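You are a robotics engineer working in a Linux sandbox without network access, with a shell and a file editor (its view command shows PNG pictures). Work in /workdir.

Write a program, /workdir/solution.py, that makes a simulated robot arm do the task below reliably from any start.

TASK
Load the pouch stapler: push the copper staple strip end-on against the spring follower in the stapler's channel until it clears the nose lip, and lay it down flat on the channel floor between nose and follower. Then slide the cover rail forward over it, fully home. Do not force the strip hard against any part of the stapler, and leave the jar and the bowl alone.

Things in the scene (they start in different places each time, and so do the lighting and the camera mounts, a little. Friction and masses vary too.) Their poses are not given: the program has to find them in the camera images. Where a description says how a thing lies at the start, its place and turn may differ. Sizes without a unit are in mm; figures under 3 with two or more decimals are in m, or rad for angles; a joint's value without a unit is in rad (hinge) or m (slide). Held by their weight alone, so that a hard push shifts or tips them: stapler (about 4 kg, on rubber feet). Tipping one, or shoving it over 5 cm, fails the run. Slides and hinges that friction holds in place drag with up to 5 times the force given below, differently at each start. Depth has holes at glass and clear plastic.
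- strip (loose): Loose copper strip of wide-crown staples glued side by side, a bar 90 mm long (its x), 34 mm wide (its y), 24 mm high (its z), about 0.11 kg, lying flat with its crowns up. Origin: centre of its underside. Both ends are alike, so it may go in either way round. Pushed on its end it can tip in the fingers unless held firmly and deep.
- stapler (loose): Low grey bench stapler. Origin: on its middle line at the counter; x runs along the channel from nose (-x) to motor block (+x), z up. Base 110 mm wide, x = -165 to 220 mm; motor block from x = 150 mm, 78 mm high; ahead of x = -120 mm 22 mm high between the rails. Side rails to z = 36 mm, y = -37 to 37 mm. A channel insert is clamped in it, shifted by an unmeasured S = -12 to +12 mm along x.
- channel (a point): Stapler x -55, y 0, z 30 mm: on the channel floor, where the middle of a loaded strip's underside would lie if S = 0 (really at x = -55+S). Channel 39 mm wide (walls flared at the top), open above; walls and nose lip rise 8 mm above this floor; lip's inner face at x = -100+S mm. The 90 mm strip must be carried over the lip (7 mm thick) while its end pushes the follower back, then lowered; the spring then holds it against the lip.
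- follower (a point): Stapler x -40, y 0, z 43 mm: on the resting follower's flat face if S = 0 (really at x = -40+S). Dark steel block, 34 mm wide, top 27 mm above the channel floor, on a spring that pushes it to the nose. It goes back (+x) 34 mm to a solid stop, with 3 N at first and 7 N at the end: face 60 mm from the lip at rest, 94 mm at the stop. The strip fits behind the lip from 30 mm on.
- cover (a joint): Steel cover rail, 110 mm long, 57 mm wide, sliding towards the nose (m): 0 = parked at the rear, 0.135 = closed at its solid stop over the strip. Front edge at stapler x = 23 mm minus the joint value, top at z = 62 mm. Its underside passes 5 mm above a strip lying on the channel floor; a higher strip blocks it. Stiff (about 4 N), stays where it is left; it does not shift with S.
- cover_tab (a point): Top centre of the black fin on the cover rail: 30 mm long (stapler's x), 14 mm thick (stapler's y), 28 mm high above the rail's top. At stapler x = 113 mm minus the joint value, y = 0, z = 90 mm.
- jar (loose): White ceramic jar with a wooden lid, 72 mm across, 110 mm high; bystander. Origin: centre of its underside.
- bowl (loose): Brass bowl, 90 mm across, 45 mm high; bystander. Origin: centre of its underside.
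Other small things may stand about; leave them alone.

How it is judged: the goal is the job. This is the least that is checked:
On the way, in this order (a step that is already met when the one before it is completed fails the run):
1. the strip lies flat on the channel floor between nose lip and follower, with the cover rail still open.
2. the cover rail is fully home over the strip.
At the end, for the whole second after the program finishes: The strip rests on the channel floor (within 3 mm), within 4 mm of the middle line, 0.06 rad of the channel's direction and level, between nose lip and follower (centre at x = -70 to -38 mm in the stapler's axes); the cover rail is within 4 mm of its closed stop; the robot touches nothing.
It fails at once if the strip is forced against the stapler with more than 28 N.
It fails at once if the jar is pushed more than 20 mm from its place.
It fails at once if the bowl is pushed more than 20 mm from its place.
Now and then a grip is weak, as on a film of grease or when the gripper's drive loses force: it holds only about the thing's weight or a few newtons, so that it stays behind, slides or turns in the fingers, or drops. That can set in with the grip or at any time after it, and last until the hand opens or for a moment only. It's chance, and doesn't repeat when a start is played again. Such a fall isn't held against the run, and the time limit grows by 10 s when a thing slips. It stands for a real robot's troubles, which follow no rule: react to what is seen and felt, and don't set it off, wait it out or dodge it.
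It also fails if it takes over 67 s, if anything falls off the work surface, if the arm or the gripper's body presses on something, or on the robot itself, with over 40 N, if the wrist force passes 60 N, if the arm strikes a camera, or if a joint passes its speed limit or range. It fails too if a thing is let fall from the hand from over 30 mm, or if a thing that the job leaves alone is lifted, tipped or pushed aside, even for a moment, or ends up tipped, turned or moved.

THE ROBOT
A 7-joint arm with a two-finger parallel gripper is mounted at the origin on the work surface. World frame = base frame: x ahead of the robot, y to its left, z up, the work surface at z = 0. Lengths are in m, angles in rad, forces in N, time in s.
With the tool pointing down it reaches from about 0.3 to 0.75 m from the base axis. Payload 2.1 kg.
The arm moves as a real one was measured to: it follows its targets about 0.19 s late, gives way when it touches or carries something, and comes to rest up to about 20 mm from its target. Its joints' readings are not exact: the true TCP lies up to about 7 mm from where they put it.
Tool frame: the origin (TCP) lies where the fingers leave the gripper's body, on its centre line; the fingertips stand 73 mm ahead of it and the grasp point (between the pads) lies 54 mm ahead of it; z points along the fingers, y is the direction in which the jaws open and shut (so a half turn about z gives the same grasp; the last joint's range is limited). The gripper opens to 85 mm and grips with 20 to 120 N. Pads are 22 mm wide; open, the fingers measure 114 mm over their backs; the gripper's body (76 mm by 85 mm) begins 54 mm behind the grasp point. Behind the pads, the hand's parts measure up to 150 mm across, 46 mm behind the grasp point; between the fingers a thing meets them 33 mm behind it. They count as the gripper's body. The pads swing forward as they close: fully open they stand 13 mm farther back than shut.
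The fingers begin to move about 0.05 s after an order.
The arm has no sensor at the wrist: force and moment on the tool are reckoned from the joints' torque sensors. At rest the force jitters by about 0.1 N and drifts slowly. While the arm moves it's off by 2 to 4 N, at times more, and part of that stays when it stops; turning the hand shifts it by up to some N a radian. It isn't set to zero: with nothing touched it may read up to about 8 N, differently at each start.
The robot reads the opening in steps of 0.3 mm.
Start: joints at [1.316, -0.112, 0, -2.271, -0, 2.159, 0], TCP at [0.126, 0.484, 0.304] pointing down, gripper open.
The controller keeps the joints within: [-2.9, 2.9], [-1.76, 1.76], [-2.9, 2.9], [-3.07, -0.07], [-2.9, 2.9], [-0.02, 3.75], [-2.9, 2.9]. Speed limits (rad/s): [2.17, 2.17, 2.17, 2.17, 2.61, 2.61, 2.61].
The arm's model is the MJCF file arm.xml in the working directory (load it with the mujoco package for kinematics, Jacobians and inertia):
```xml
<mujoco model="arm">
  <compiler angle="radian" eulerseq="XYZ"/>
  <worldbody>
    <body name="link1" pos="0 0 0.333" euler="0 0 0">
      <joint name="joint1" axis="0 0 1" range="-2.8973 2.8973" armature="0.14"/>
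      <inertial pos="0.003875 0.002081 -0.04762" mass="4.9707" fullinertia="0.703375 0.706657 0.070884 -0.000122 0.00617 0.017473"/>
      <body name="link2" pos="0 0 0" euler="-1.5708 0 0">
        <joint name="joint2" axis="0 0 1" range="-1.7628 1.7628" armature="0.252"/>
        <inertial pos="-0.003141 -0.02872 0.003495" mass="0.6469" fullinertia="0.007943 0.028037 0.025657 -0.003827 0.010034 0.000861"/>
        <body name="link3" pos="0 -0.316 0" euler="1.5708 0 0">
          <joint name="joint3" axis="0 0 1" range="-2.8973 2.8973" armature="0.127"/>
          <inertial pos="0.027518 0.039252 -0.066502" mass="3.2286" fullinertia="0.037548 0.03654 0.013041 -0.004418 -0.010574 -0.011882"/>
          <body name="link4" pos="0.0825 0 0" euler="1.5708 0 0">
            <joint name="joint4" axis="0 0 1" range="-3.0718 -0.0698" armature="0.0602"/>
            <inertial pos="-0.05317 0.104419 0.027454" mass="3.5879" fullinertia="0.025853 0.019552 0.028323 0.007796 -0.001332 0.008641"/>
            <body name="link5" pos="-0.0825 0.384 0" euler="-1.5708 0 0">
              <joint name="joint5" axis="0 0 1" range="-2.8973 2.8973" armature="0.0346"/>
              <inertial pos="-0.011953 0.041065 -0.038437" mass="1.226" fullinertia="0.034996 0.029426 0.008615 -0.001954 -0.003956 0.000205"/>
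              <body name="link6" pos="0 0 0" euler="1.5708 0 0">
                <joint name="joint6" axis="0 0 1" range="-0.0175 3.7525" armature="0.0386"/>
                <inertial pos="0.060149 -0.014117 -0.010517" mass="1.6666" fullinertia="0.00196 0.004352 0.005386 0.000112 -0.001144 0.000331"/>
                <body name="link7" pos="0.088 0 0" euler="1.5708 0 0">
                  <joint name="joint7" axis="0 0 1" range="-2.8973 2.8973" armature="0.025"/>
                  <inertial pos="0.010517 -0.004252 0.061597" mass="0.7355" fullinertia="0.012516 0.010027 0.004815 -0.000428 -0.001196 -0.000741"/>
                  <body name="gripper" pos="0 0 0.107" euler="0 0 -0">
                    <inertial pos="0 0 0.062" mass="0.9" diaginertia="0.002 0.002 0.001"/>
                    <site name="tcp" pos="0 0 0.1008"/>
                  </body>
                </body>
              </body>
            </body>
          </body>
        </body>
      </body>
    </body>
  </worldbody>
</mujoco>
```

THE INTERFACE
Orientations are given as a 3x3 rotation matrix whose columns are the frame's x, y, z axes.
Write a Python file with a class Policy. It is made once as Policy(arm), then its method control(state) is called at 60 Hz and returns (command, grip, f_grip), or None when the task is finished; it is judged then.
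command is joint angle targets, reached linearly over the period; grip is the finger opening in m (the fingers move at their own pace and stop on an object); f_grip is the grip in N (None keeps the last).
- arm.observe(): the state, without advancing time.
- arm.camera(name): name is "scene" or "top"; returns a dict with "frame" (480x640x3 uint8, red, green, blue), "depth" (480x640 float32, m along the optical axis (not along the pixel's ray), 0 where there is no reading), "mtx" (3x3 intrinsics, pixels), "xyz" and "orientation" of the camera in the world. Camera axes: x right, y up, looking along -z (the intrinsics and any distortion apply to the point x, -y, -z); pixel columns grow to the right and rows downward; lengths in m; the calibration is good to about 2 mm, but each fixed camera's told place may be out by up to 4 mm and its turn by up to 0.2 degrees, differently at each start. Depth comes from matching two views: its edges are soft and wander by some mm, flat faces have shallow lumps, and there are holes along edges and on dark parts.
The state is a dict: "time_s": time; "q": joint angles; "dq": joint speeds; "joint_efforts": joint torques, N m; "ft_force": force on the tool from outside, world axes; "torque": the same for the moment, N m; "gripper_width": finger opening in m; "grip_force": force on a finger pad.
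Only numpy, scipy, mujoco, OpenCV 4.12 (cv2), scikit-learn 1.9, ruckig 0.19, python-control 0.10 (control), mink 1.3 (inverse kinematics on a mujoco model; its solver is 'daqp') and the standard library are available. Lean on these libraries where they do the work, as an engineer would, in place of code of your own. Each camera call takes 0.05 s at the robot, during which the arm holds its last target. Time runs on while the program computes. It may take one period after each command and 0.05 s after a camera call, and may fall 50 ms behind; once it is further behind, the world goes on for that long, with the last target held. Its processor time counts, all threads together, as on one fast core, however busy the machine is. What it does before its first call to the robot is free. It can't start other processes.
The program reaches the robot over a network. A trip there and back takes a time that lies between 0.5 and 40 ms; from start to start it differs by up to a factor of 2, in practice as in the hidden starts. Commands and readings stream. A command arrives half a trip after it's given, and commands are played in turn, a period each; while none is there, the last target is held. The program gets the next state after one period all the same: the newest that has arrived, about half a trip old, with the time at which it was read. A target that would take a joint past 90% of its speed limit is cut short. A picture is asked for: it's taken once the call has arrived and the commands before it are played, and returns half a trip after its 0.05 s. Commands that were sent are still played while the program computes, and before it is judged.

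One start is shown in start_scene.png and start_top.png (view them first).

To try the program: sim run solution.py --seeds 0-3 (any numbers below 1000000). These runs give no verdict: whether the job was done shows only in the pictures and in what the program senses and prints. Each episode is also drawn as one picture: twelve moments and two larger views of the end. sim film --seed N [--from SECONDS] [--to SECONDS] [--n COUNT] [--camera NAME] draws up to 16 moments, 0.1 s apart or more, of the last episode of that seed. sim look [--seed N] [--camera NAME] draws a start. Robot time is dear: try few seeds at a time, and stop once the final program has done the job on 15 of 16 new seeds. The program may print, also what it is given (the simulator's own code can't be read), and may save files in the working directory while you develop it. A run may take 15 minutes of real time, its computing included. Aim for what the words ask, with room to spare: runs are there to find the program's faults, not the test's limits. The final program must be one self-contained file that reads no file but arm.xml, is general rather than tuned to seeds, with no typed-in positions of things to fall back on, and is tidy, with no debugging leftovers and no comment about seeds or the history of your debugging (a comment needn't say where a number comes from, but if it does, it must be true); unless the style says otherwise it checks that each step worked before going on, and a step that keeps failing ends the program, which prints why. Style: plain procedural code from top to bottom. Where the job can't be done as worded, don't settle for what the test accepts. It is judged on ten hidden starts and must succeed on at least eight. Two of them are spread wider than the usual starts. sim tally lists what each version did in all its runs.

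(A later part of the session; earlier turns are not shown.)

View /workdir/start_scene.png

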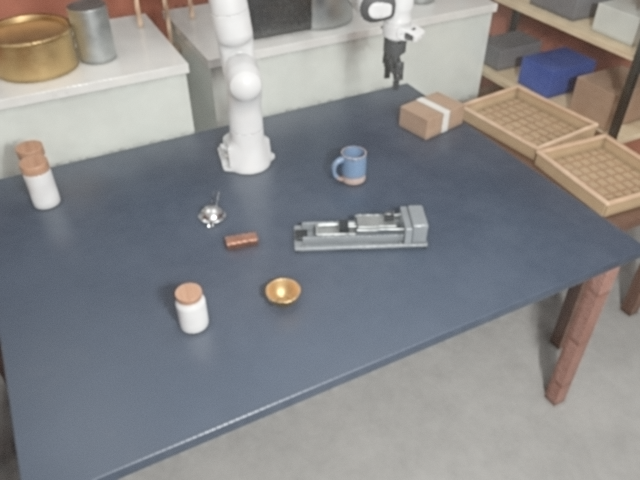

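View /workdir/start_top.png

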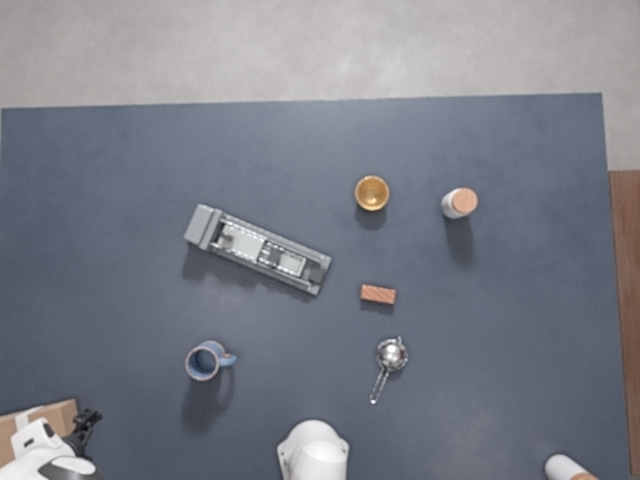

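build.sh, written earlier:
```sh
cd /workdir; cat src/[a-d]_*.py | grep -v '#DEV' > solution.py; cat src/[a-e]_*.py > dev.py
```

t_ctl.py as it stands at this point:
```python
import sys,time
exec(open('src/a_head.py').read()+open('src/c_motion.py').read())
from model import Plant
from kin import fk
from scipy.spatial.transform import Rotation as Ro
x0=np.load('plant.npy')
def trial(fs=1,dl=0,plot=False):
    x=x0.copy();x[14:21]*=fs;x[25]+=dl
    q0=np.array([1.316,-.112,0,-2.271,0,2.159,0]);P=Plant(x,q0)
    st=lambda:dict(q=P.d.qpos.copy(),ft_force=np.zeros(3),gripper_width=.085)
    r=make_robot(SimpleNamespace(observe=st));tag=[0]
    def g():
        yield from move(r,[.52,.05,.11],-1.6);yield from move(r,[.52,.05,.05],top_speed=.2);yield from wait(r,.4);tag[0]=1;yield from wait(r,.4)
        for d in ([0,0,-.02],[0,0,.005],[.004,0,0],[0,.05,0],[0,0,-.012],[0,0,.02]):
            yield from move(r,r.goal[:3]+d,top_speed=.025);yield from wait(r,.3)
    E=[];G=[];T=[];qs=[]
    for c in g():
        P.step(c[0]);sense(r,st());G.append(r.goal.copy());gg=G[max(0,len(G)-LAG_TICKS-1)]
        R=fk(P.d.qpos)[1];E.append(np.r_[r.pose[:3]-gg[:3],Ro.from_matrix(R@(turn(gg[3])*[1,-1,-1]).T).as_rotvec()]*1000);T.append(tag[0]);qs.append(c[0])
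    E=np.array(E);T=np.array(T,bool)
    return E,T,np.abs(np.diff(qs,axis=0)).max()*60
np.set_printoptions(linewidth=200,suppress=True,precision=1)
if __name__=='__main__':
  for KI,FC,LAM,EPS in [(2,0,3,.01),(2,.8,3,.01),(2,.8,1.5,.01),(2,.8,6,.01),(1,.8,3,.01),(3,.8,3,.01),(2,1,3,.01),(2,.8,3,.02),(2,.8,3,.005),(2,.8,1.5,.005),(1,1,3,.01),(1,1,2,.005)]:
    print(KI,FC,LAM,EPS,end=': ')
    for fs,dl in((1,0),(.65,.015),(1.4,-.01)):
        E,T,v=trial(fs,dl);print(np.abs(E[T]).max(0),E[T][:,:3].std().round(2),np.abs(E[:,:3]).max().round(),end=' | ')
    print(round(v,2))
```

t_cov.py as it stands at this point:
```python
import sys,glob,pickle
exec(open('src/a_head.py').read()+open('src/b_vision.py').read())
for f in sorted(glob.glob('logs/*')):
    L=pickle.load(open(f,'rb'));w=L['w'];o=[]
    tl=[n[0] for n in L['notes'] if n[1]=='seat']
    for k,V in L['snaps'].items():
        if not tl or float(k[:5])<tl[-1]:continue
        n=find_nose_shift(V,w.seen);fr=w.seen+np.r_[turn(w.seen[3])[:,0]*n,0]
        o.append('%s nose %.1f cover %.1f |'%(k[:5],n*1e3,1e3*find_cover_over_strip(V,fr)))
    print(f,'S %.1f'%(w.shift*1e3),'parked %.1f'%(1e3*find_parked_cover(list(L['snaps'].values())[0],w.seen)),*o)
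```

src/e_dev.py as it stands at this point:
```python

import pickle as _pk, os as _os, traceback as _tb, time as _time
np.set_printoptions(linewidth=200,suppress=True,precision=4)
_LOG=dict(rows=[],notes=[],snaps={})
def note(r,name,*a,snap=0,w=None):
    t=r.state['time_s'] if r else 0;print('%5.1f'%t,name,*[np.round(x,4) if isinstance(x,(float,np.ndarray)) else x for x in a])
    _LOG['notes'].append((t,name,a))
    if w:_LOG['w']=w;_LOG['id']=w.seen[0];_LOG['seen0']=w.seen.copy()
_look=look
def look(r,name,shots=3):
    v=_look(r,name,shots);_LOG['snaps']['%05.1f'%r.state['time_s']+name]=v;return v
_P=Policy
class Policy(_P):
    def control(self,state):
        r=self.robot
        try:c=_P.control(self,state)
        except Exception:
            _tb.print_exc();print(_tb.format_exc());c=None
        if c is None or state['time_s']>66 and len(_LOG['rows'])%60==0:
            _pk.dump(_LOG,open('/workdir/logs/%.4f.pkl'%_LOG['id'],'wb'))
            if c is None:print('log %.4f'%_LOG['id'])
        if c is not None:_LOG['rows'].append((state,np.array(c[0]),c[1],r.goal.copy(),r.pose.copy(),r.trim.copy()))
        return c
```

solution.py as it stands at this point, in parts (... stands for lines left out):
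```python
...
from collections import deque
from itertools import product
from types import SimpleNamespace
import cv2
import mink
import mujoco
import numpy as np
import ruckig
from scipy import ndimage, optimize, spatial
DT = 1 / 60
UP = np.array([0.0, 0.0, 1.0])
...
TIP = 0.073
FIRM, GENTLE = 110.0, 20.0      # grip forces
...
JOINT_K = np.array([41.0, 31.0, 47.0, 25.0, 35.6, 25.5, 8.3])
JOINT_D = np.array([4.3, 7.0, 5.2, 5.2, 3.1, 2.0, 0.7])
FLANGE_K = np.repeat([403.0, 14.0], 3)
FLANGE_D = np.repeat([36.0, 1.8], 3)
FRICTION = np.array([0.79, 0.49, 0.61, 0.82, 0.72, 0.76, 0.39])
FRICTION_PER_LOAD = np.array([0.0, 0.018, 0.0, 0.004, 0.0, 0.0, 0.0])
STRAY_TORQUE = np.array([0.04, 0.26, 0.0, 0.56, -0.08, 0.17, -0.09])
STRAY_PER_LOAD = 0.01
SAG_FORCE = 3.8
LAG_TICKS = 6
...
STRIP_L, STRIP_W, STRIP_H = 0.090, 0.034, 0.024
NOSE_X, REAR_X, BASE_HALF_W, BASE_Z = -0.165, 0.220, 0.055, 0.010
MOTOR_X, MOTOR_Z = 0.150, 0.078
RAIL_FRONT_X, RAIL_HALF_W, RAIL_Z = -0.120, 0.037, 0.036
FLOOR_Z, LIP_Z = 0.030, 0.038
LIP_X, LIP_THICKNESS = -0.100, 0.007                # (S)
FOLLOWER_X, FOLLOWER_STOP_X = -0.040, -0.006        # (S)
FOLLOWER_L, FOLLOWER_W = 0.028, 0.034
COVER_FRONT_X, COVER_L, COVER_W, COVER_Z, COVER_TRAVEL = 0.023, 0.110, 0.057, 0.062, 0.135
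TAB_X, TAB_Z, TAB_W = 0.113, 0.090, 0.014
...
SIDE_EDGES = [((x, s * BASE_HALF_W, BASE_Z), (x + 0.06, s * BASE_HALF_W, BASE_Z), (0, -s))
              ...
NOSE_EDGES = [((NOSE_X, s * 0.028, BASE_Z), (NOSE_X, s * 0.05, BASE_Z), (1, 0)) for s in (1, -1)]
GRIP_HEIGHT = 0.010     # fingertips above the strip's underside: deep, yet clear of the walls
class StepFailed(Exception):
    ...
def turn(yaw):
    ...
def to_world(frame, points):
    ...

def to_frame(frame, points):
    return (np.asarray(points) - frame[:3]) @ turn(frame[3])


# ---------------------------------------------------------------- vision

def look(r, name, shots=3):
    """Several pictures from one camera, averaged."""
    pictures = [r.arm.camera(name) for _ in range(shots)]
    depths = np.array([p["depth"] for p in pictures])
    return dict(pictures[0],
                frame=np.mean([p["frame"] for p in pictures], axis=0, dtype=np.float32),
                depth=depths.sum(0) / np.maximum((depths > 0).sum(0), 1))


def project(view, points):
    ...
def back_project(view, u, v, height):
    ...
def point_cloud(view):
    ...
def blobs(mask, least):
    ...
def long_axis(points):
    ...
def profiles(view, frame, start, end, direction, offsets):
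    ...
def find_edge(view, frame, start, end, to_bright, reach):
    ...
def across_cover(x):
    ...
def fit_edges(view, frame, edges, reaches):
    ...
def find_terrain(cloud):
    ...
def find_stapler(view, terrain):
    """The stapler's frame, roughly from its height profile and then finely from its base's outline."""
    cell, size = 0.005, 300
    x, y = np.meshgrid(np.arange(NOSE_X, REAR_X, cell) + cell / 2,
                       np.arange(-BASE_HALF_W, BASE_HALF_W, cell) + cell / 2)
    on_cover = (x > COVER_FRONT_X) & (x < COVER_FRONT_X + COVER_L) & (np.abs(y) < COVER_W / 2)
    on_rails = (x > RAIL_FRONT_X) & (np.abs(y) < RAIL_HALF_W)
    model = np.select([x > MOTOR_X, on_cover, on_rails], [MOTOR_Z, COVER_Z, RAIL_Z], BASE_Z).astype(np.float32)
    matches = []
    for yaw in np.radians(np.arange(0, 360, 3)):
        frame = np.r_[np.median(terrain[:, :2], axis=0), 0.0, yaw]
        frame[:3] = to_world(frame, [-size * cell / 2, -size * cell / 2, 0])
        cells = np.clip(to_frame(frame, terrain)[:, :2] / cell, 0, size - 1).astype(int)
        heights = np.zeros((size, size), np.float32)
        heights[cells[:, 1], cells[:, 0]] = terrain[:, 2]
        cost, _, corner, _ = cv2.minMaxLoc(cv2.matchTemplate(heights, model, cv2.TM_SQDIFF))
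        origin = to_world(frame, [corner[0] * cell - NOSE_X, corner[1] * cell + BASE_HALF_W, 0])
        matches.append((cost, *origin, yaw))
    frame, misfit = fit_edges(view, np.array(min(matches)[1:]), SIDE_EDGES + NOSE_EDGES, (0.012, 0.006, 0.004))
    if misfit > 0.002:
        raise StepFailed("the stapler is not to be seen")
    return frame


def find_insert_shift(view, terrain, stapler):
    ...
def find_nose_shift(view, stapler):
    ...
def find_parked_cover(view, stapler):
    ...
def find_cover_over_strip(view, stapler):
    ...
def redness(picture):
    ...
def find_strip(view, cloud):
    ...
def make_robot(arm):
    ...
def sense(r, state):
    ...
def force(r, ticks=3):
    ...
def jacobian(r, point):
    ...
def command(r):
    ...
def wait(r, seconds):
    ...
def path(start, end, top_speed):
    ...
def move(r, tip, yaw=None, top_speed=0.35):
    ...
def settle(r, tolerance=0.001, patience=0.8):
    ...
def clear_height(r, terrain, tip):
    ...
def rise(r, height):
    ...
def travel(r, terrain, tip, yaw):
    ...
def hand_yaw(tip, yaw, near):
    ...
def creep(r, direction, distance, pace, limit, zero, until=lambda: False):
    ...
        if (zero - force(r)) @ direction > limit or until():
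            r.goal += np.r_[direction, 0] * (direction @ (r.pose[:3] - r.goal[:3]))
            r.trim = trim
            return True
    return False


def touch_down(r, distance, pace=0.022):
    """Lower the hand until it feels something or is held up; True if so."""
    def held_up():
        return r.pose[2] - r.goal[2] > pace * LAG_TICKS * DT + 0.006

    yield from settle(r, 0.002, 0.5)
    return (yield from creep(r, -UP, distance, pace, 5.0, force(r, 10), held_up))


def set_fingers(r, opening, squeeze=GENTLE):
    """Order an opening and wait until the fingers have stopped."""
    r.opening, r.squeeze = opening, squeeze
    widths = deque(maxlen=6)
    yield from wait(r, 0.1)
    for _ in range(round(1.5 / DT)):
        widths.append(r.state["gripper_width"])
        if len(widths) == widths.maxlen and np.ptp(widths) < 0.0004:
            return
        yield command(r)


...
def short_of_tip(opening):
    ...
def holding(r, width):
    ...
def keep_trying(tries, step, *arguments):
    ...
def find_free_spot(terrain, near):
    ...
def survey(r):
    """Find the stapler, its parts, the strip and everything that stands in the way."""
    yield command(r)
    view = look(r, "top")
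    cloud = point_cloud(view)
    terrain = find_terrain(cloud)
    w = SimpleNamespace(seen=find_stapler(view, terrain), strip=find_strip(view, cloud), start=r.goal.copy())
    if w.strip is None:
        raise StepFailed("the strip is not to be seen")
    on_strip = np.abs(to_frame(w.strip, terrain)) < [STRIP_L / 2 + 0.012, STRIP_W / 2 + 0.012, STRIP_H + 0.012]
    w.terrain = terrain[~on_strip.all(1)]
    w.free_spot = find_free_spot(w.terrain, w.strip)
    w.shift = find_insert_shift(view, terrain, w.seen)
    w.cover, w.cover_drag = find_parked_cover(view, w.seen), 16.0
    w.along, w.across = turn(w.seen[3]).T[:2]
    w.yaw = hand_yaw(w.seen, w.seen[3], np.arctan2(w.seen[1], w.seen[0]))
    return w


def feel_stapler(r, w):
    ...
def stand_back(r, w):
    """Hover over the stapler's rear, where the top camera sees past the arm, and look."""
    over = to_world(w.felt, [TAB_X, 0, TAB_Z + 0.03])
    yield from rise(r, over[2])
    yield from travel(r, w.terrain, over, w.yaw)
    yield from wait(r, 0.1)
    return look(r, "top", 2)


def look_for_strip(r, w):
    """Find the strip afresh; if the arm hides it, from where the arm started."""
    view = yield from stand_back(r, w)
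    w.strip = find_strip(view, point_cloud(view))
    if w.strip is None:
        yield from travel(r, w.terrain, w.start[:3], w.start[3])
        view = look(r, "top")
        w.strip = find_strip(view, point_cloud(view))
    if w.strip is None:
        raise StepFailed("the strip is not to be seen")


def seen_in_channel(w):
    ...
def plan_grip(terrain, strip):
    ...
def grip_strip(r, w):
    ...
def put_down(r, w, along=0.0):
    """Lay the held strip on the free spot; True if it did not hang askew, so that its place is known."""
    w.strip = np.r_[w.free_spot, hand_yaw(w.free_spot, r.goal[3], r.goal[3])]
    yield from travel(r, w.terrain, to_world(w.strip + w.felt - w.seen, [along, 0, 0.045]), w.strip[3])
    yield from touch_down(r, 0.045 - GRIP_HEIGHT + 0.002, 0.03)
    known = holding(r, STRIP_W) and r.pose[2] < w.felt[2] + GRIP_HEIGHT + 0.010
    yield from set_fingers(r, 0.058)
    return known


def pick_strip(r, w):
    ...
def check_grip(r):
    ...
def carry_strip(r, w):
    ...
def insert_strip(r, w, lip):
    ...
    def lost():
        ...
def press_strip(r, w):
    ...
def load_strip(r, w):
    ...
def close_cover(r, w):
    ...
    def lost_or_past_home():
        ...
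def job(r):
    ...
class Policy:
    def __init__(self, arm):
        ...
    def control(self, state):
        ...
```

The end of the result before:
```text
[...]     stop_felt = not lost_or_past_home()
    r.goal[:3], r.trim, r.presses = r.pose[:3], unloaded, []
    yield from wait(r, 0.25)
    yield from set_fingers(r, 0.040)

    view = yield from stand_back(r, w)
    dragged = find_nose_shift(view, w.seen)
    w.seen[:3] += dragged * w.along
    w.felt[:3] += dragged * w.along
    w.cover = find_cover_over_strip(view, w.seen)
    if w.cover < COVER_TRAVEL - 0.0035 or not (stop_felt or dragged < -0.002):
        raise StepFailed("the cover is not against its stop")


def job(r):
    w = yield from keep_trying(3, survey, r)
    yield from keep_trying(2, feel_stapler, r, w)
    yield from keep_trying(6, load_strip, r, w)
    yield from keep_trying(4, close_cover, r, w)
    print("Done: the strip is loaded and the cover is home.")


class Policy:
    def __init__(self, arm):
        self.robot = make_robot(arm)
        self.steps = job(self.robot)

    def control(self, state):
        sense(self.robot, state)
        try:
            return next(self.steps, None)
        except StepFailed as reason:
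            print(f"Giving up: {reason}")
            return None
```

```bash
cd /workdir; python - <<'E'
s=open('src/c_motion.py').read()
i=s.index("def touch_down");j=s.index("def set_fingers")
s=s[:i]+'''def touch_down(r, distance, pace=0.022):
    """Lower the hand until it meets something; True if it did. A small force counts only if the hand lags too."""
    def held_up():
        lag = r.pose[2] - r.goal[2] - pace * LAG_TICKS * DT
        return lag > 0.006 or (lag > 0.002 and (force(r) - zero)[2] > 5.0)

    yield from settle(r, 0.002, 0.5)
    zero = force(r, 10)
    return (yield from creep(r, -UP, distance, pace, 8.0, zero, held_up))


'''+s[j:]
open('src/c_motion.py','w').write(s)
s=open('src/d_job.py').read()
s=s.replace("[along, 0, 0.045]","[along, 0, 0.039]").replace("0.045 - GRIP_HEIGHT + 0.002","0.039 - GRIP_HEIGHT + 0.002").replace('look(r, "top", 2)','look(r, 2)').replace('look(r, "top")','look(r)')
open('src/d_job.py','w').write(s)
s=open('src/b_vision.py').read()
s=s.replace("def look(r, name, shots=3):","def look(r, shots=3):").replace("from one camera","from the top camera").replace("r.arm.camera(name)",'r.arm.camera("top")')
open('src/b_vision.py','w').write(s)
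s=open('src/e_dev.py').read()
s=s.replace("def look(r,name,shots=3):","def look(r,shots=3):").replace("_look(r,name,shots)","_look(r,shots)").replace("+name]=v","+'top']=v")
open('src/e_dev.py','w').write(s)
E
sh build.sh; mkdir -p views; (cat solution.py; cat <<'E'

import pickle,time
class Policy:
    def __init__(s,arm):s.arm=arm
    def control(s,st):
        v=look(s);pickle.dump(v,open('/workdir/views/%d.pkl'%time.time_ns(),'wb'));return None
E
) > cap2.py; sim run cap2.py --seeds 200-247 | tail -1; cat > t_sv.py <<'E'
exec(open('solution.py').read())
import glob,pickle
np.set_printoptions(linewidth=200,suppress=True,precision=3)
def note(*a,**k):pass
_fe=fit_edges
def fit_edges(*a):
    global MF
    o=_fe(*a);MF=(o[1],o[0]-a[1]);return o
command=lambda r:None
ims=[]
for i,f in enumerate(sorted(glob.glob('views/*'))):
    V=pickle.load(open(f,'rb'));look=lambda r:V
    g=survey(SimpleNamespace(goal=np.zeros(4)));next(g)
    try:next(g)
    except StopIteration as e:w=e.value
    except StepFailed as e:print(i,'FAIL',e);continue
    print(i,w.seen,'mf %.1f'%(MF[0]*1e3),'S %.1f cov %.1f'%(w.shift*1e3,w.cover*1e3),w.strip,np.array(plan_grip(w.terrain,w.strip)))
    y,x=np.mgrid[62:-62:-1,-175:40:1]/1000
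    uv=project(V,to_world(w.seen,np.stack([x,y,0*x+.038],-1))).astype(np.float32)
    im=cv2.remap(V['frame'],uv,None,cv2.INTER_CUBIC)[...,::-1].clip(0,255).astype(np.uint8).copy()
    u=round(175-107+w.shift*1e3);im[:45,u]=im[80:,u]=(0,0,255);im[62,::6]=(0,255,0);cv2.putText(im,str(i),(2,12),0,.4,(0,255,255));ims.append(im)
ims+=[ims[0]*0]*(-len(ims)%8)
cv2.imwrite('z.png',np.vstack([np.hstack(ims[i:i+8]) for i in range(0,len(ims),8)]))
E
python t_sv.py
```

View /workdir/z.png

```text
48 run
0 [0.572 0.039 0.    1.661] mf 0.5 S 3.7 cov 3.8 [ 0.505 -0.363  0.    -1.306] [ 0.058 -0.022  0.   ]
1 [0.643 0.104 0.    1.271] mf 0.5 S 1.4 cov 3.0 [ 0.347 -0.335  0.    -1.363] [0.058 0.    0.   ]
2 [0.613 0.009 0.    1.32 ] mf 0.5 S -5.9 cov 6.8 [ 0.529 -0.338  0.    -1.209] [ 0.07   0.    -0.005]
3 [0.474 0.078 0.    1.753] mf 0.6 S -6.0 cov 3.0 [ 0.464 -0.336  0.     0.835] [0.058 0.    0.   ]
4 [0.66  0.051 0.    1.407] mf 0.0 S 7.2 cov 1.5 [ 0.508 -0.19   0.    -0.835] [0.058 0.    0.   ]
5 [0.596 0.088 0.    1.312] mf 0.4 S -14.5 cov 1.8 [ 0.423 -0.273  0.     1.548] [0.058 0.    0.   ]
6 [0.518 0.109 0.    1.281] mf 0.5 S -3.9 cov 1.0 [ 0.38  -0.334  0.     0.476] [0.058 0.    0.   ]
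7 [0.512 0.084 0.    1.649] mf 0.5 S 6.3 cov 3.0 [ 0.443 -0.392  0.     0.326] [0.058 0.    0.   ]
8 [0.599 0.206 0.    1.619] mf 0.6 S 9.5 cov 6.5 [ 0.597 -0.12   0.    -1.28 ] [0.058 0.    0.   ]
9 [0.567 0.143 0.    1.111] mf 0.1 S -10.0 cov 5.0 [ 0.39  -0.234  0.     1.068] [0.058 0.    0.   ]
10 [0.631 0.02  0.    1.686] mf 0.5 S -13.0 cov 4.3 [ 0.56  -0.279  0.     1.326] [0.058 0.022 0.   ]
11 [0.471 0.077 0.    1.708] mf 0.8 S -4.5 cov 7.0 [ 0.387 -0.32   0.     0.051] [0.058 0.    0.   ]
12 [ 0.478 -0.027  0.     1.847] mf 0.5 S -7.8 cov 0.0 [ 0.457 -0.292  0.    -0.131] [0.058 0.    0.   ]
13 [0.607 0.131 0.    1.478] mf 0.2 S -3.0 cov 6.0 [ 0.464 -0.208  0.     0.884] [0.058 0.    0.   ]
14 [0.499 0.127 0.    1.958] mf 0.1 S -1.4 cov 6.0 [ 0.508 -0.238  0.    -0.981] [0.058 0.    0.   ]
15 [ 0.467 -0.012  0.     1.911] mf 0.3 S 0.3 cov -0.3 [ 0.515 -0.362  0.    -0.17 ] [0.058 0.    0.   ]
16 [0.608 0.076 0.    1.667] mf 0.6 S 4.4 cov 6.0 [ 0.432 -0.319  0.     0.387] [0.058 0.    0.   ]
17 [ 0.559 -0.002  0.     1.726] mf 0.1 S -4.2 cov 7.0 [ 0.499 -0.313  0.    -0.868] [0.058 0.    0.   ]
18 [0.678 0.004 0.    1.705] mf 0.6 S -9.0 cov 0.5 [ 0.426 -0.236  0.     1.079] [0.058 0.    0.   ]
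19 [0.58  0.145 0.    2.04 ] mf 0.1 S -8.3 cov 7.8 [ 0.523 -0.366  0.     1.505] [0.058 0.    0.   ]
20 [ 0.618 -0.007  0.     1.975] mf 0.1 S -5.5 cov 5.0 [ 0.468 -0.26   0.     0.137] [0.058 0.    0.   ]
21 [0.505 0.168 0.    1.737] mf 0.5 S -4.5 cov 6.3 [ 0.53  -0.215  0.    -0.779] [0.058 0.    0.   ]
22 [0.465 0.156 0.    1.926] mf 0.3 S 9.0 cov 1.5 [ 0.459 -0.203  0.    -1.115] [0.058 0.    0.   ]
23 [0.453 0.006 0.    1.396] mf 0.5 S 5.3 cov 0.5 [ 0.493 -0.347  0.     1.564] [0.058 0.    0.   ]
24 [0.607 0.088 0.    1.205] mf 0.0 S 6.0 cov 5.5 [ 0.48  -0.128  0.     0.364] [0.058 0.    0.   ]
25 [0.476 0.103 0.    1.318] mf 0.3 S 4.0 cov 6.3 [ 0.544 -0.348  0.     0.479] [0.07  0.    0.009]
26 [ 0.599 -0.042  0.     1.453] mf 0.0 S 7.7 cov 2.3 [ 0.441 -0.244  0.     0.116] [0.058 0.    0.   ]
27 [0.595 0.1   0.    1.889] mf 0.4 S 2.7 cov -0.3 [ 0.504 -0.207  0.    -0.214] [0.058 0.    0.   ]
28 [0.575 0.122 0.    1.368] mf 0.3 S 4.8 cov 1.5 [ 0.553 -0.273  0.     1.026] [0.058 0.    0.   ]
29 [0.499 0.238 0.    1.388] mf 0.4 S 1.7 cov 2.5 [ 0.541 -0.29   0.     0.865] [0.058 0.    0.   ]
30 [0.445 0.193 0.    2.043] mf 0.1 S -3.1 cov 6.5 [ 0.502 -0.303  0.    -0.779] [0.058 0.    0.   ]
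31 [0.454 0.086 0.    1.484] mf 0.7 S 0.6 cov 3.3 [ 0.549 -0.276  0.     0.256] [0.058 0.    0.   ]
32 [0.633 0.165 0.    1.352] mf 0.5 S -5.0 cov 2.3 [ 0.428 -0.283  0.     1.561] [0.058 0.    0.   ]
33 [0.553 0.048 0.    1.52 ] mf 0.5 S -9.2 cov 5.0 [ 0.412 -0.371  0.    -0.429] [0.058 0.    0.   ]
34 [ 0.443 -0.083  0.     1.195] mf 0.1 S 8.5 cov 2.3 [ 0.589 -0.338  0.     0.692] [ 0.058 -0.033  0.   ]
35 [0.483 0.186 0.    1.382] mf 0.2 S -0.6 cov 6.0 [ 0.593 -0.334  0.    -0.889] [0.058 0.    0.   ]
36 [0.573 0.086 0.    1.801] mf 0.0 S -3.3 cov 4.5 [ 0.406 -0.242  0.     0.743] [0.058 0.    0.   ]
37 [0.568 0.094 0.    1.849] mf 0.5 S 6.7 cov 0.8 [ 0.342 -0.342  0.    -1.542] [0.058 0.    0.   ]
38 [ 0.531 -0.069  0.     1.487] mf 1.0 S 9.5 cov 0.8 [ 0.374 -0.369  0.    -0.101] [0.058 0.    0.   ]
39 [0.557 0.093 0.    1.661] mf 0.6 S 8.4 cov 4.5 [ 0.386 -0.24   0.    -0.808] [0.058 0.    0.   ]
40 [0.628 0.126 0.    1.495] mf 0.7 S -0.4 cov -0.3 [ 0.468 -0.134  0.     0.456] [0.058 0.    0.   ]
41 [0.547 0.152 0.    1.51 ] mf 0.4 S -7.0 cov 3.8 [ 0.535 -0.371  0.    -0.264] [0.058 0.    0.   ]
42 [0.586 0.202 0.    1.222] mf 0.0 S 3.1 cov 2.8 [ 0.56  -0.165  0.     0.345] [0.058 0.    0.   ]
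43 [0.515 0.07  0.    1.978] mf 0.0 S -5.4 cov 2.0 [ 0.363 -0.263  0.    -1.458] [0.058 0.    0.   ]
44 [0.478 0.05  0.    1.722] mf 0.0 S -7.5 cov 0.5 [ 0.381 -0.212  0.    -0.455] [0.058 0.    0.   ]
45 [0.513 0.05  0.    1.209] mf 0.3 S -1.2 cov 3.5 [ 0.43  -0.296  0.    -0.574] [0.058 0.    0.   ]
46 [0.64  0.115 0.    1.645] mf 0.8 S -3.1 cov 2.5 [ 0.467 -0.126  0.     1.389] [0.058 0.    0.   ]
47 [ 0.607 -0.022  0.     1.782] mf 0.7 S 5.6 cov 1.0 [ 0.426 -0.29   0.    -1.186] [0.058 0.    0.   ]
```

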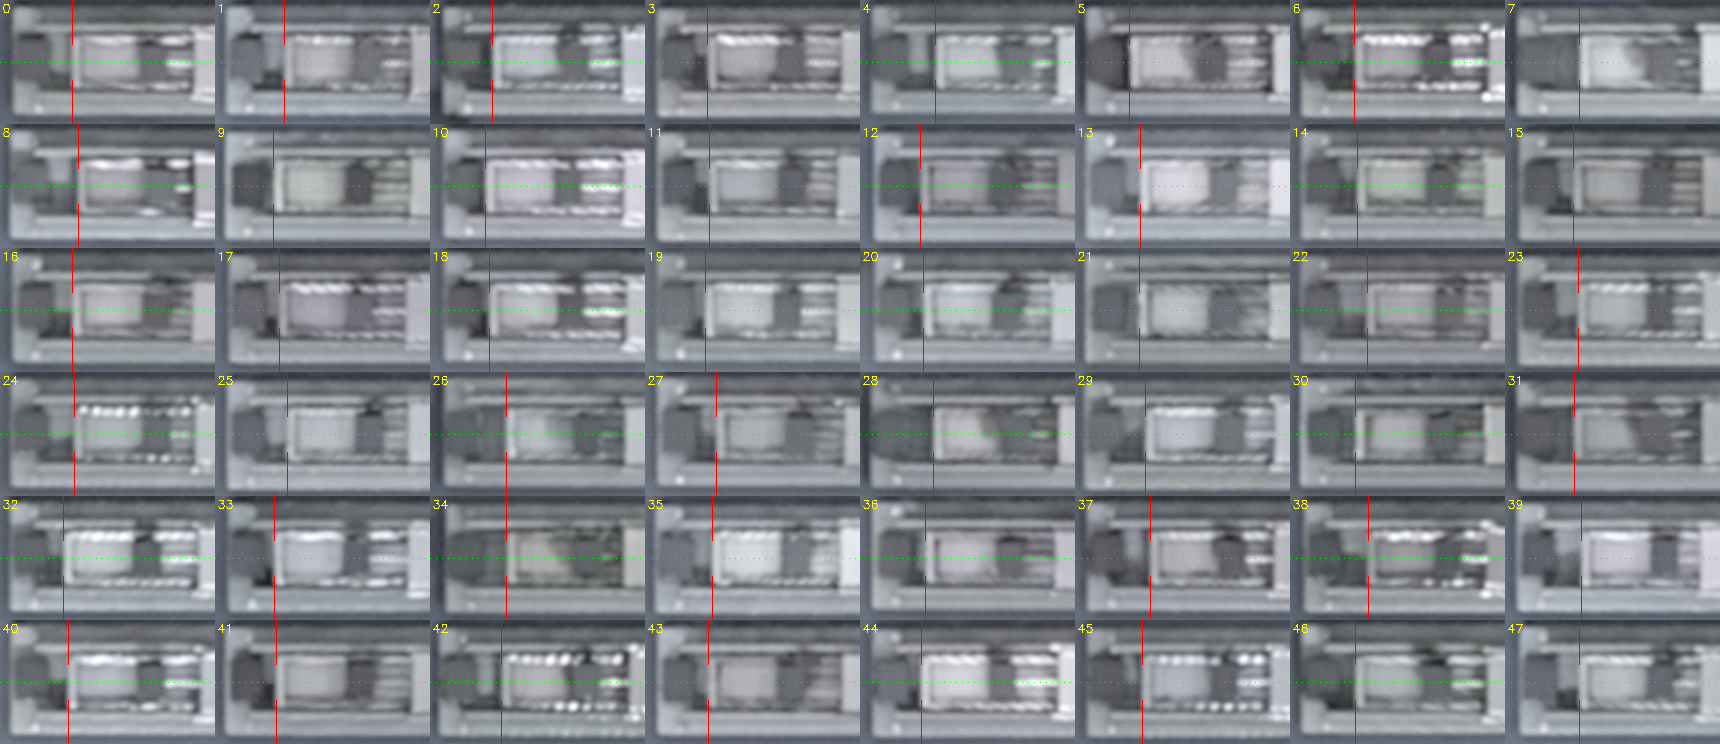

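```bash
cd /workdir; sed -i 's/if misfit > 0.002:/if misfit > 0.003:/' src/b_vision.py; sh build.sh; grep -n "note(\|DEV\|seed" solution.py; awk 'length>120' solution.py; sim run solution.py --seeds 1000-1007
```

```text
seed 1000: ran (32.27 s, 0.29 s of it while the program computed)
  peaks (forces smoothed over 0.04 s; joint_speed as a share of its limit): {'wrist_N': 20.52, 'joint_speed': 0.56}
  printed:
    Done: the strip is loaded and the cover is home.
seed 1001: ran (33.07 s, 0.28 s of it while the program computed)
  peaks (forces smoothed over 0.04 s; joint_speed as a share of its limit): {'wrist_N': 15.76, 'joint_speed': 0.37}
  printed:
    Done: the strip is loaded and the cover is home.
seed 1002: ran (31.39 s, 0.26 s of it while the program computed)
  peaks (forces smoothed over 0.04 s; joint_speed as a share of its limit): {'wrist_N': 18.49, 'joint_speed': 0.6}
  printed:
    Done: the strip is loaded and the cover is home.
seed 1003: ran (32.88 s, 0.33 s of it while the program computed)
  peaks (forces smoothed over 0.04 s; joint_speed as a share of its limit): {'wrist_N': 17.06, 'joint_speed': 0.43}
  printed:
    Done: the strip is loaded and the cover is home.
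seed 1004: ran (34.49 s, 0.38 s of it while the program computed)
  peaks (forces smoothed over 0.04 s; joint_speed as a share of its limit): {'wrist_N': 16.17, 'joint_speed': 0.5}
  printed:
    Done: the strip is loaded and the cover is home.
seed 1005: ran (34.55 s, 0.37 s of it while the program computed)
  peaks (forces smoothed over 0.04 s; joint_speed as a share of its limit): {'wrist_N': 21.85, 'joint_speed': 0.33}
  printed:
    Done: the strip is loaded and the cover is home.
seed 1006: ran (40.33 s, 0.27 s of it while the program computed)
  peaks (forces smoothed over 0.04 s; joint_speed as a share of its limit): {'wrist_N': 18.53, 'joint_speed': 0.5}
  printed:
    Trying again: the strip slipped out of the fingers
    Done: the strip is loaded and the cover is home.
seed 1007: ran (33.98 s, 0.41 s of it while the program computed)
  peaks (forces smoothed over 0.04 s; joint_speed as a share of its limit): {'wrist_N': 21.89, 'joint_speed': 0.51}
  printed:
    Done: the strip is loaded and the cover is home.
seed 1000 drawn, picture: /workdir/pics/film_91_1000.png
seed 1001 drawn, picture: /workdir/pics/film_91_1001.png
seed 1002 drawn, picture: /workdir/pics/film_91_1002.png
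seed 1003 drawn, picture: /workdir/pics/film_91_1003.png
seed 1004 drawn, picture: /workdir/pics/film_91_1004.png
seed 1005 drawn, picture: /workdir/pics/film_91_1005.png
seed 1006 drawn, picture: /workdir/pics/film_91_1006.png
seed 1007 drawn, picture: /workdir/pics/film_91_1007.png
8 run
```

```bash
cd /workdir; sim run solution.py --seeds 1008-1015
```

```text
seed 1008: ran (50.26 s, 0.22 s of it while the program computed)
  peaks (forces smoothed over 0.04 s; joint_speed as a share of its limit): {'wrist_N': 23.7, 'joint_speed': 0.36}
  printed:
    Trying again: the strip slipped out of the fingers
    Trying again: the strip slipped out of the fingers
    Done: the strip is loaded and the cover is home.
seed 1009: ran (31.62 s, 0.24 s of it while the program computed)
  peaks (forces smoothed over 0.04 s; joint_speed as a share of its limit): {'wrist_N': 17.2, 'joint_speed': 0.5}
  printed:
    Done: the strip is loaded and the cover is home.
seed 1010: ran (33.09 s, 0.3 s of it while the program computed)
  peaks (forces smoothed over 0.04 s; joint_speed as a share of its limit): {'wrist_N': 20.58, 'joint_speed': 0.34}
  printed:
    Done: the strip is loaded and the cover is home.
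seed 1011: ran (32.8 s, 0.26 s of it while the program computed)
  peaks (forces smoothed over 0.04 s; joint_speed as a share of its limit): {'wrist_N': 21.2, 'joint_speed': 0.56}
  printed:
    Done: the strip is loaded and the cover is home.
seed 1012: ran (32.7 s, 0.23 s of it while the program computed)
  peaks (forces smoothed over 0.04 s; joint_speed as a share of its limit): {'wrist_N': 16.54, 'joint_speed': 0.64}
  printed:
    Done: the strip is loaded and the cover is home.
seed 1013: ran (31.67 s, 0.28 s of it while the program computed)
  peaks (forces smoothed over 0.04 s; joint_speed as a share of its limit): {'wrist_N': 19.19, 'joint_speed': 0.51}
  printed:
    Done: the strip is loaded and the cover is home.
seed 1014: ran (33.98 s, 0.13 s of it while the program computed)
  peaks (forces smoothed over 0.04 s; joint_speed as a share of its limit): {'wrist_N': 18.08, 'joint_speed': 0.39}
  printed:
    Done: the strip is loaded and the cover is home.
seed 1015: ran (33.29 s, 0.28 s of it while the program computed)
  peaks (forces smoothed over 0.04 s; joint_speed as a share of its limit): {'wrist_N': 17.35, 'joint_speed': 0.51}
  printed:
    Done: the strip is loaded and the cover is home.
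seed 1008 drawn, picture: /workdir/pics/film_99_1008.png
seed 1009 drawn, picture: /workdir/pics/film_99_1009.png
seed 1010 drawn, picture: /workdir/pics/film_99_1010.png
seed 1011 drawn, picture: /workdir/pics/film_99_1011.png
seed 1012 drawn, picture: /workdir/pics/film_99_1012.png
seed 1013 drawn, picture: /workdir/pics/film_99_1013.png
seed 1014 drawn, picture: /workdir/pics/film_99_1014.png
seed 1015 drawn, picture: /workdir/pics/film_99_1015.png
8 run
```

```bash
cd /workdir; python - <<'E'
import cv2,glob,numpy as np
ims=[]
for s in range(1000,1016):
    im=cv2.imread(glob.glob('pics/film_*_%d.png'%s)[0])[675+110:675+330,120:500].copy();im=cv2.resize(im,None,fx=1.25,fy=1.25,interpolation=cv2.INTER_CUBIC);cv2.putText(im,str(s),(4,16),0,.55,(0,255,255));ims.append(im)
cv2.imwrite('z.png',np.vstack([np.hstack(ims[i:i+4]) for i in range(0,16,4)]))
E
sim film --seed 1008 --from 9 --to 24 --n 16; sim film --seed 1006 --from 9 --to 16.5 --n 16; sim tally
```

View /workdir/z.png

```text
picture: /workdir/pics/part_0_1008.png
picture: /workdir/pics/part_1_1006.png
versions 1-1: 13 runs
version 2, exp1.py: 1 runs, on seeds 0; peak wrist force 12 N, highest fall 0 mm, largest shift of a thing to be left alone 0 mm
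version 3, exp2.py: 1 runs, on seeds 0; peak wrist force 8 N, highest fall 0 mm, largest shift of a thing to be left alone 0 mm
version 4, dev.py: 6 runs, on seeds 0-5; peak wrist force 20 N, highest fall 0 mm, largest shift of a thing to be left alone 0 mm
version 5, dev.py: 2 runs, on seeds 9-10; peak wrist force 15 N, highest fall 0 mm, largest shift of a thing to be left alone 0 mm
version 6, dev.py: 4 runs, on seeds 6-9; peak wrist force 22 N, highest fall 0 mm, largest shift of a thing to be left alone 0 mm
version 7, inj1.py: 1 runs, on seeds 11; peak wrist force 24 N, highest fall 1 mm, largest shift of a thing to be left alone 0 mm
version 8, inj2.py: 1 runs, on seeds 12; peak wrist force 16 N, highest fall 13 mm, largest shift of a thing to be left alone 0 mm
version 9, inj1.py: 1 runs, on seeds 0; peak wrist force 19 N, highest fall 0 mm, largest shift of a thing to be left alone 0 mm
version 10, dev.py: 4 runs, on seeds 102,117,136,166; peak wrist force 20 N, highest fall 0 mm, largest shift of a thing to be left alone 0 mm
version 11, dev.py: 1 runs, on seeds 166; peak wrist force 22 N, highest fall 0 mm, largest shift of a thing to be left alone 0 mm
version 12, cap2.py: 48 runs, on seeds 200-247; peak wrist force 0 N, highest fall 0 mm, largest shift of a thing to be left alone 0 mm
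version 13, solution.py as it stands: 16 runs, on seeds 1000-1015; peak wrist force 24 N, highest fall 0 mm, largest shift of a thing to be left alone 0 mm
```

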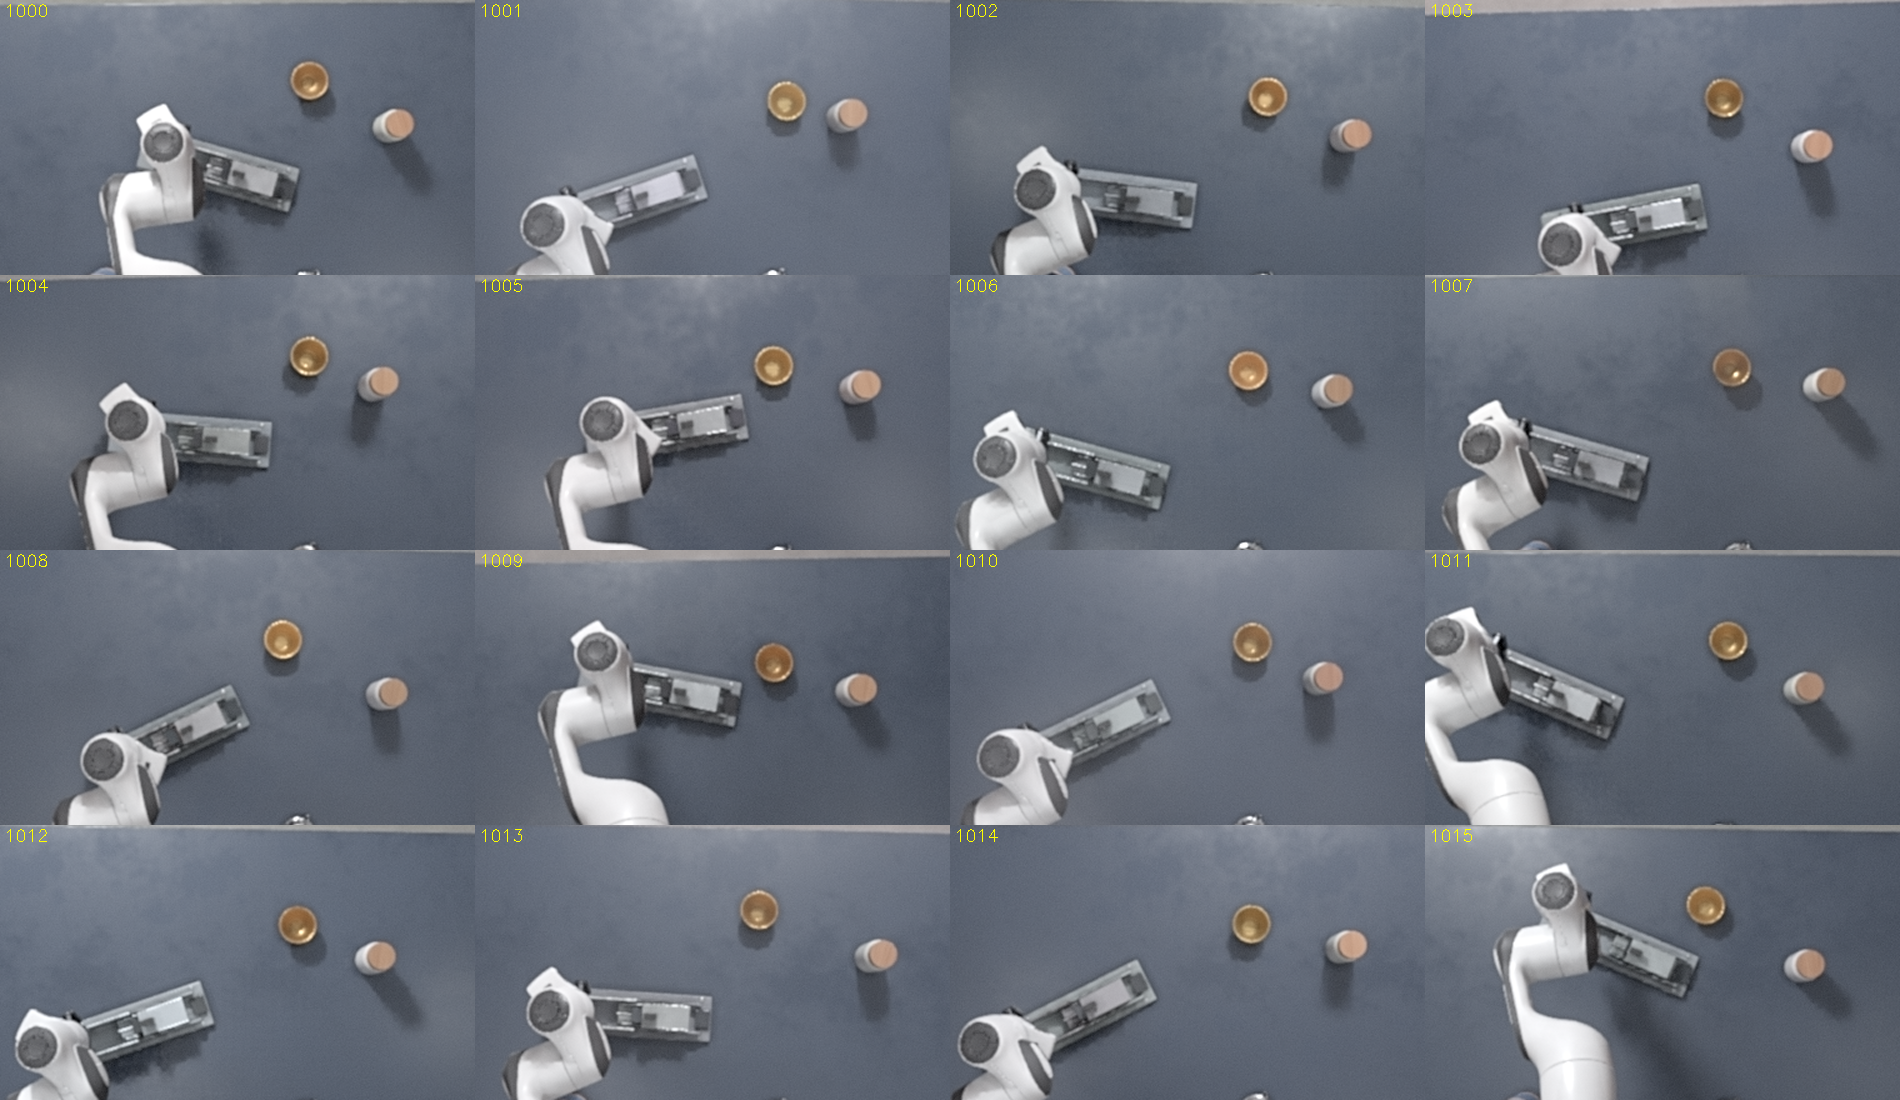

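View /workdir/pics/part_0_1008.png

View /workdir/pics/part_1_1006.png

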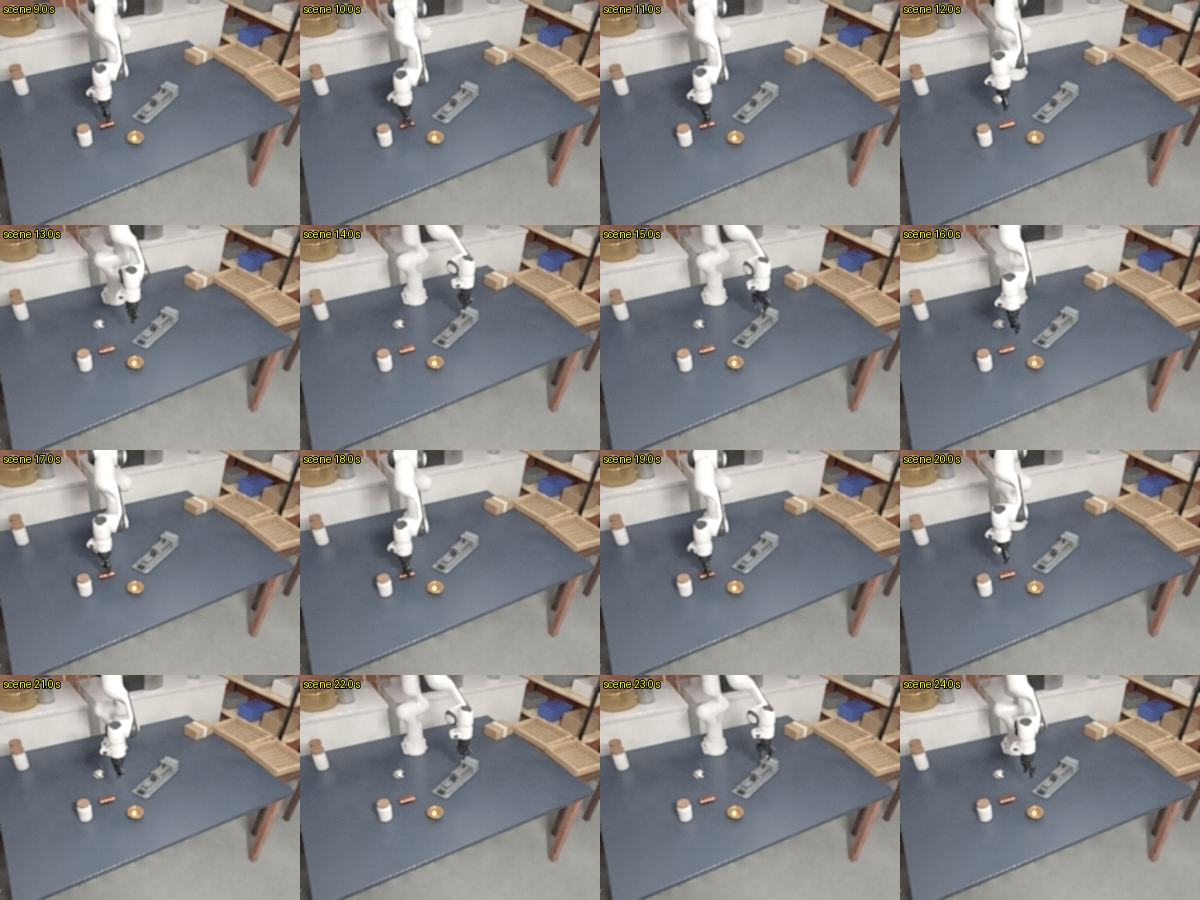

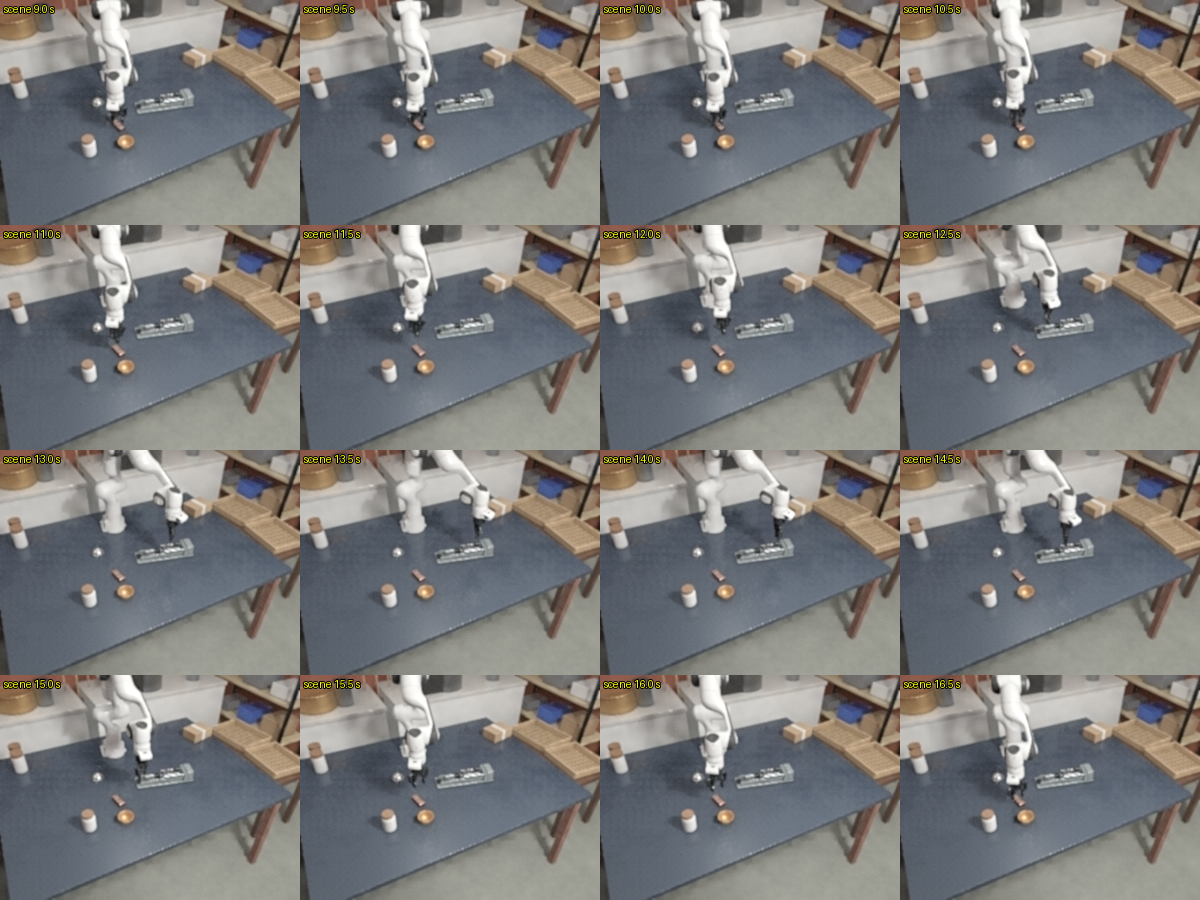

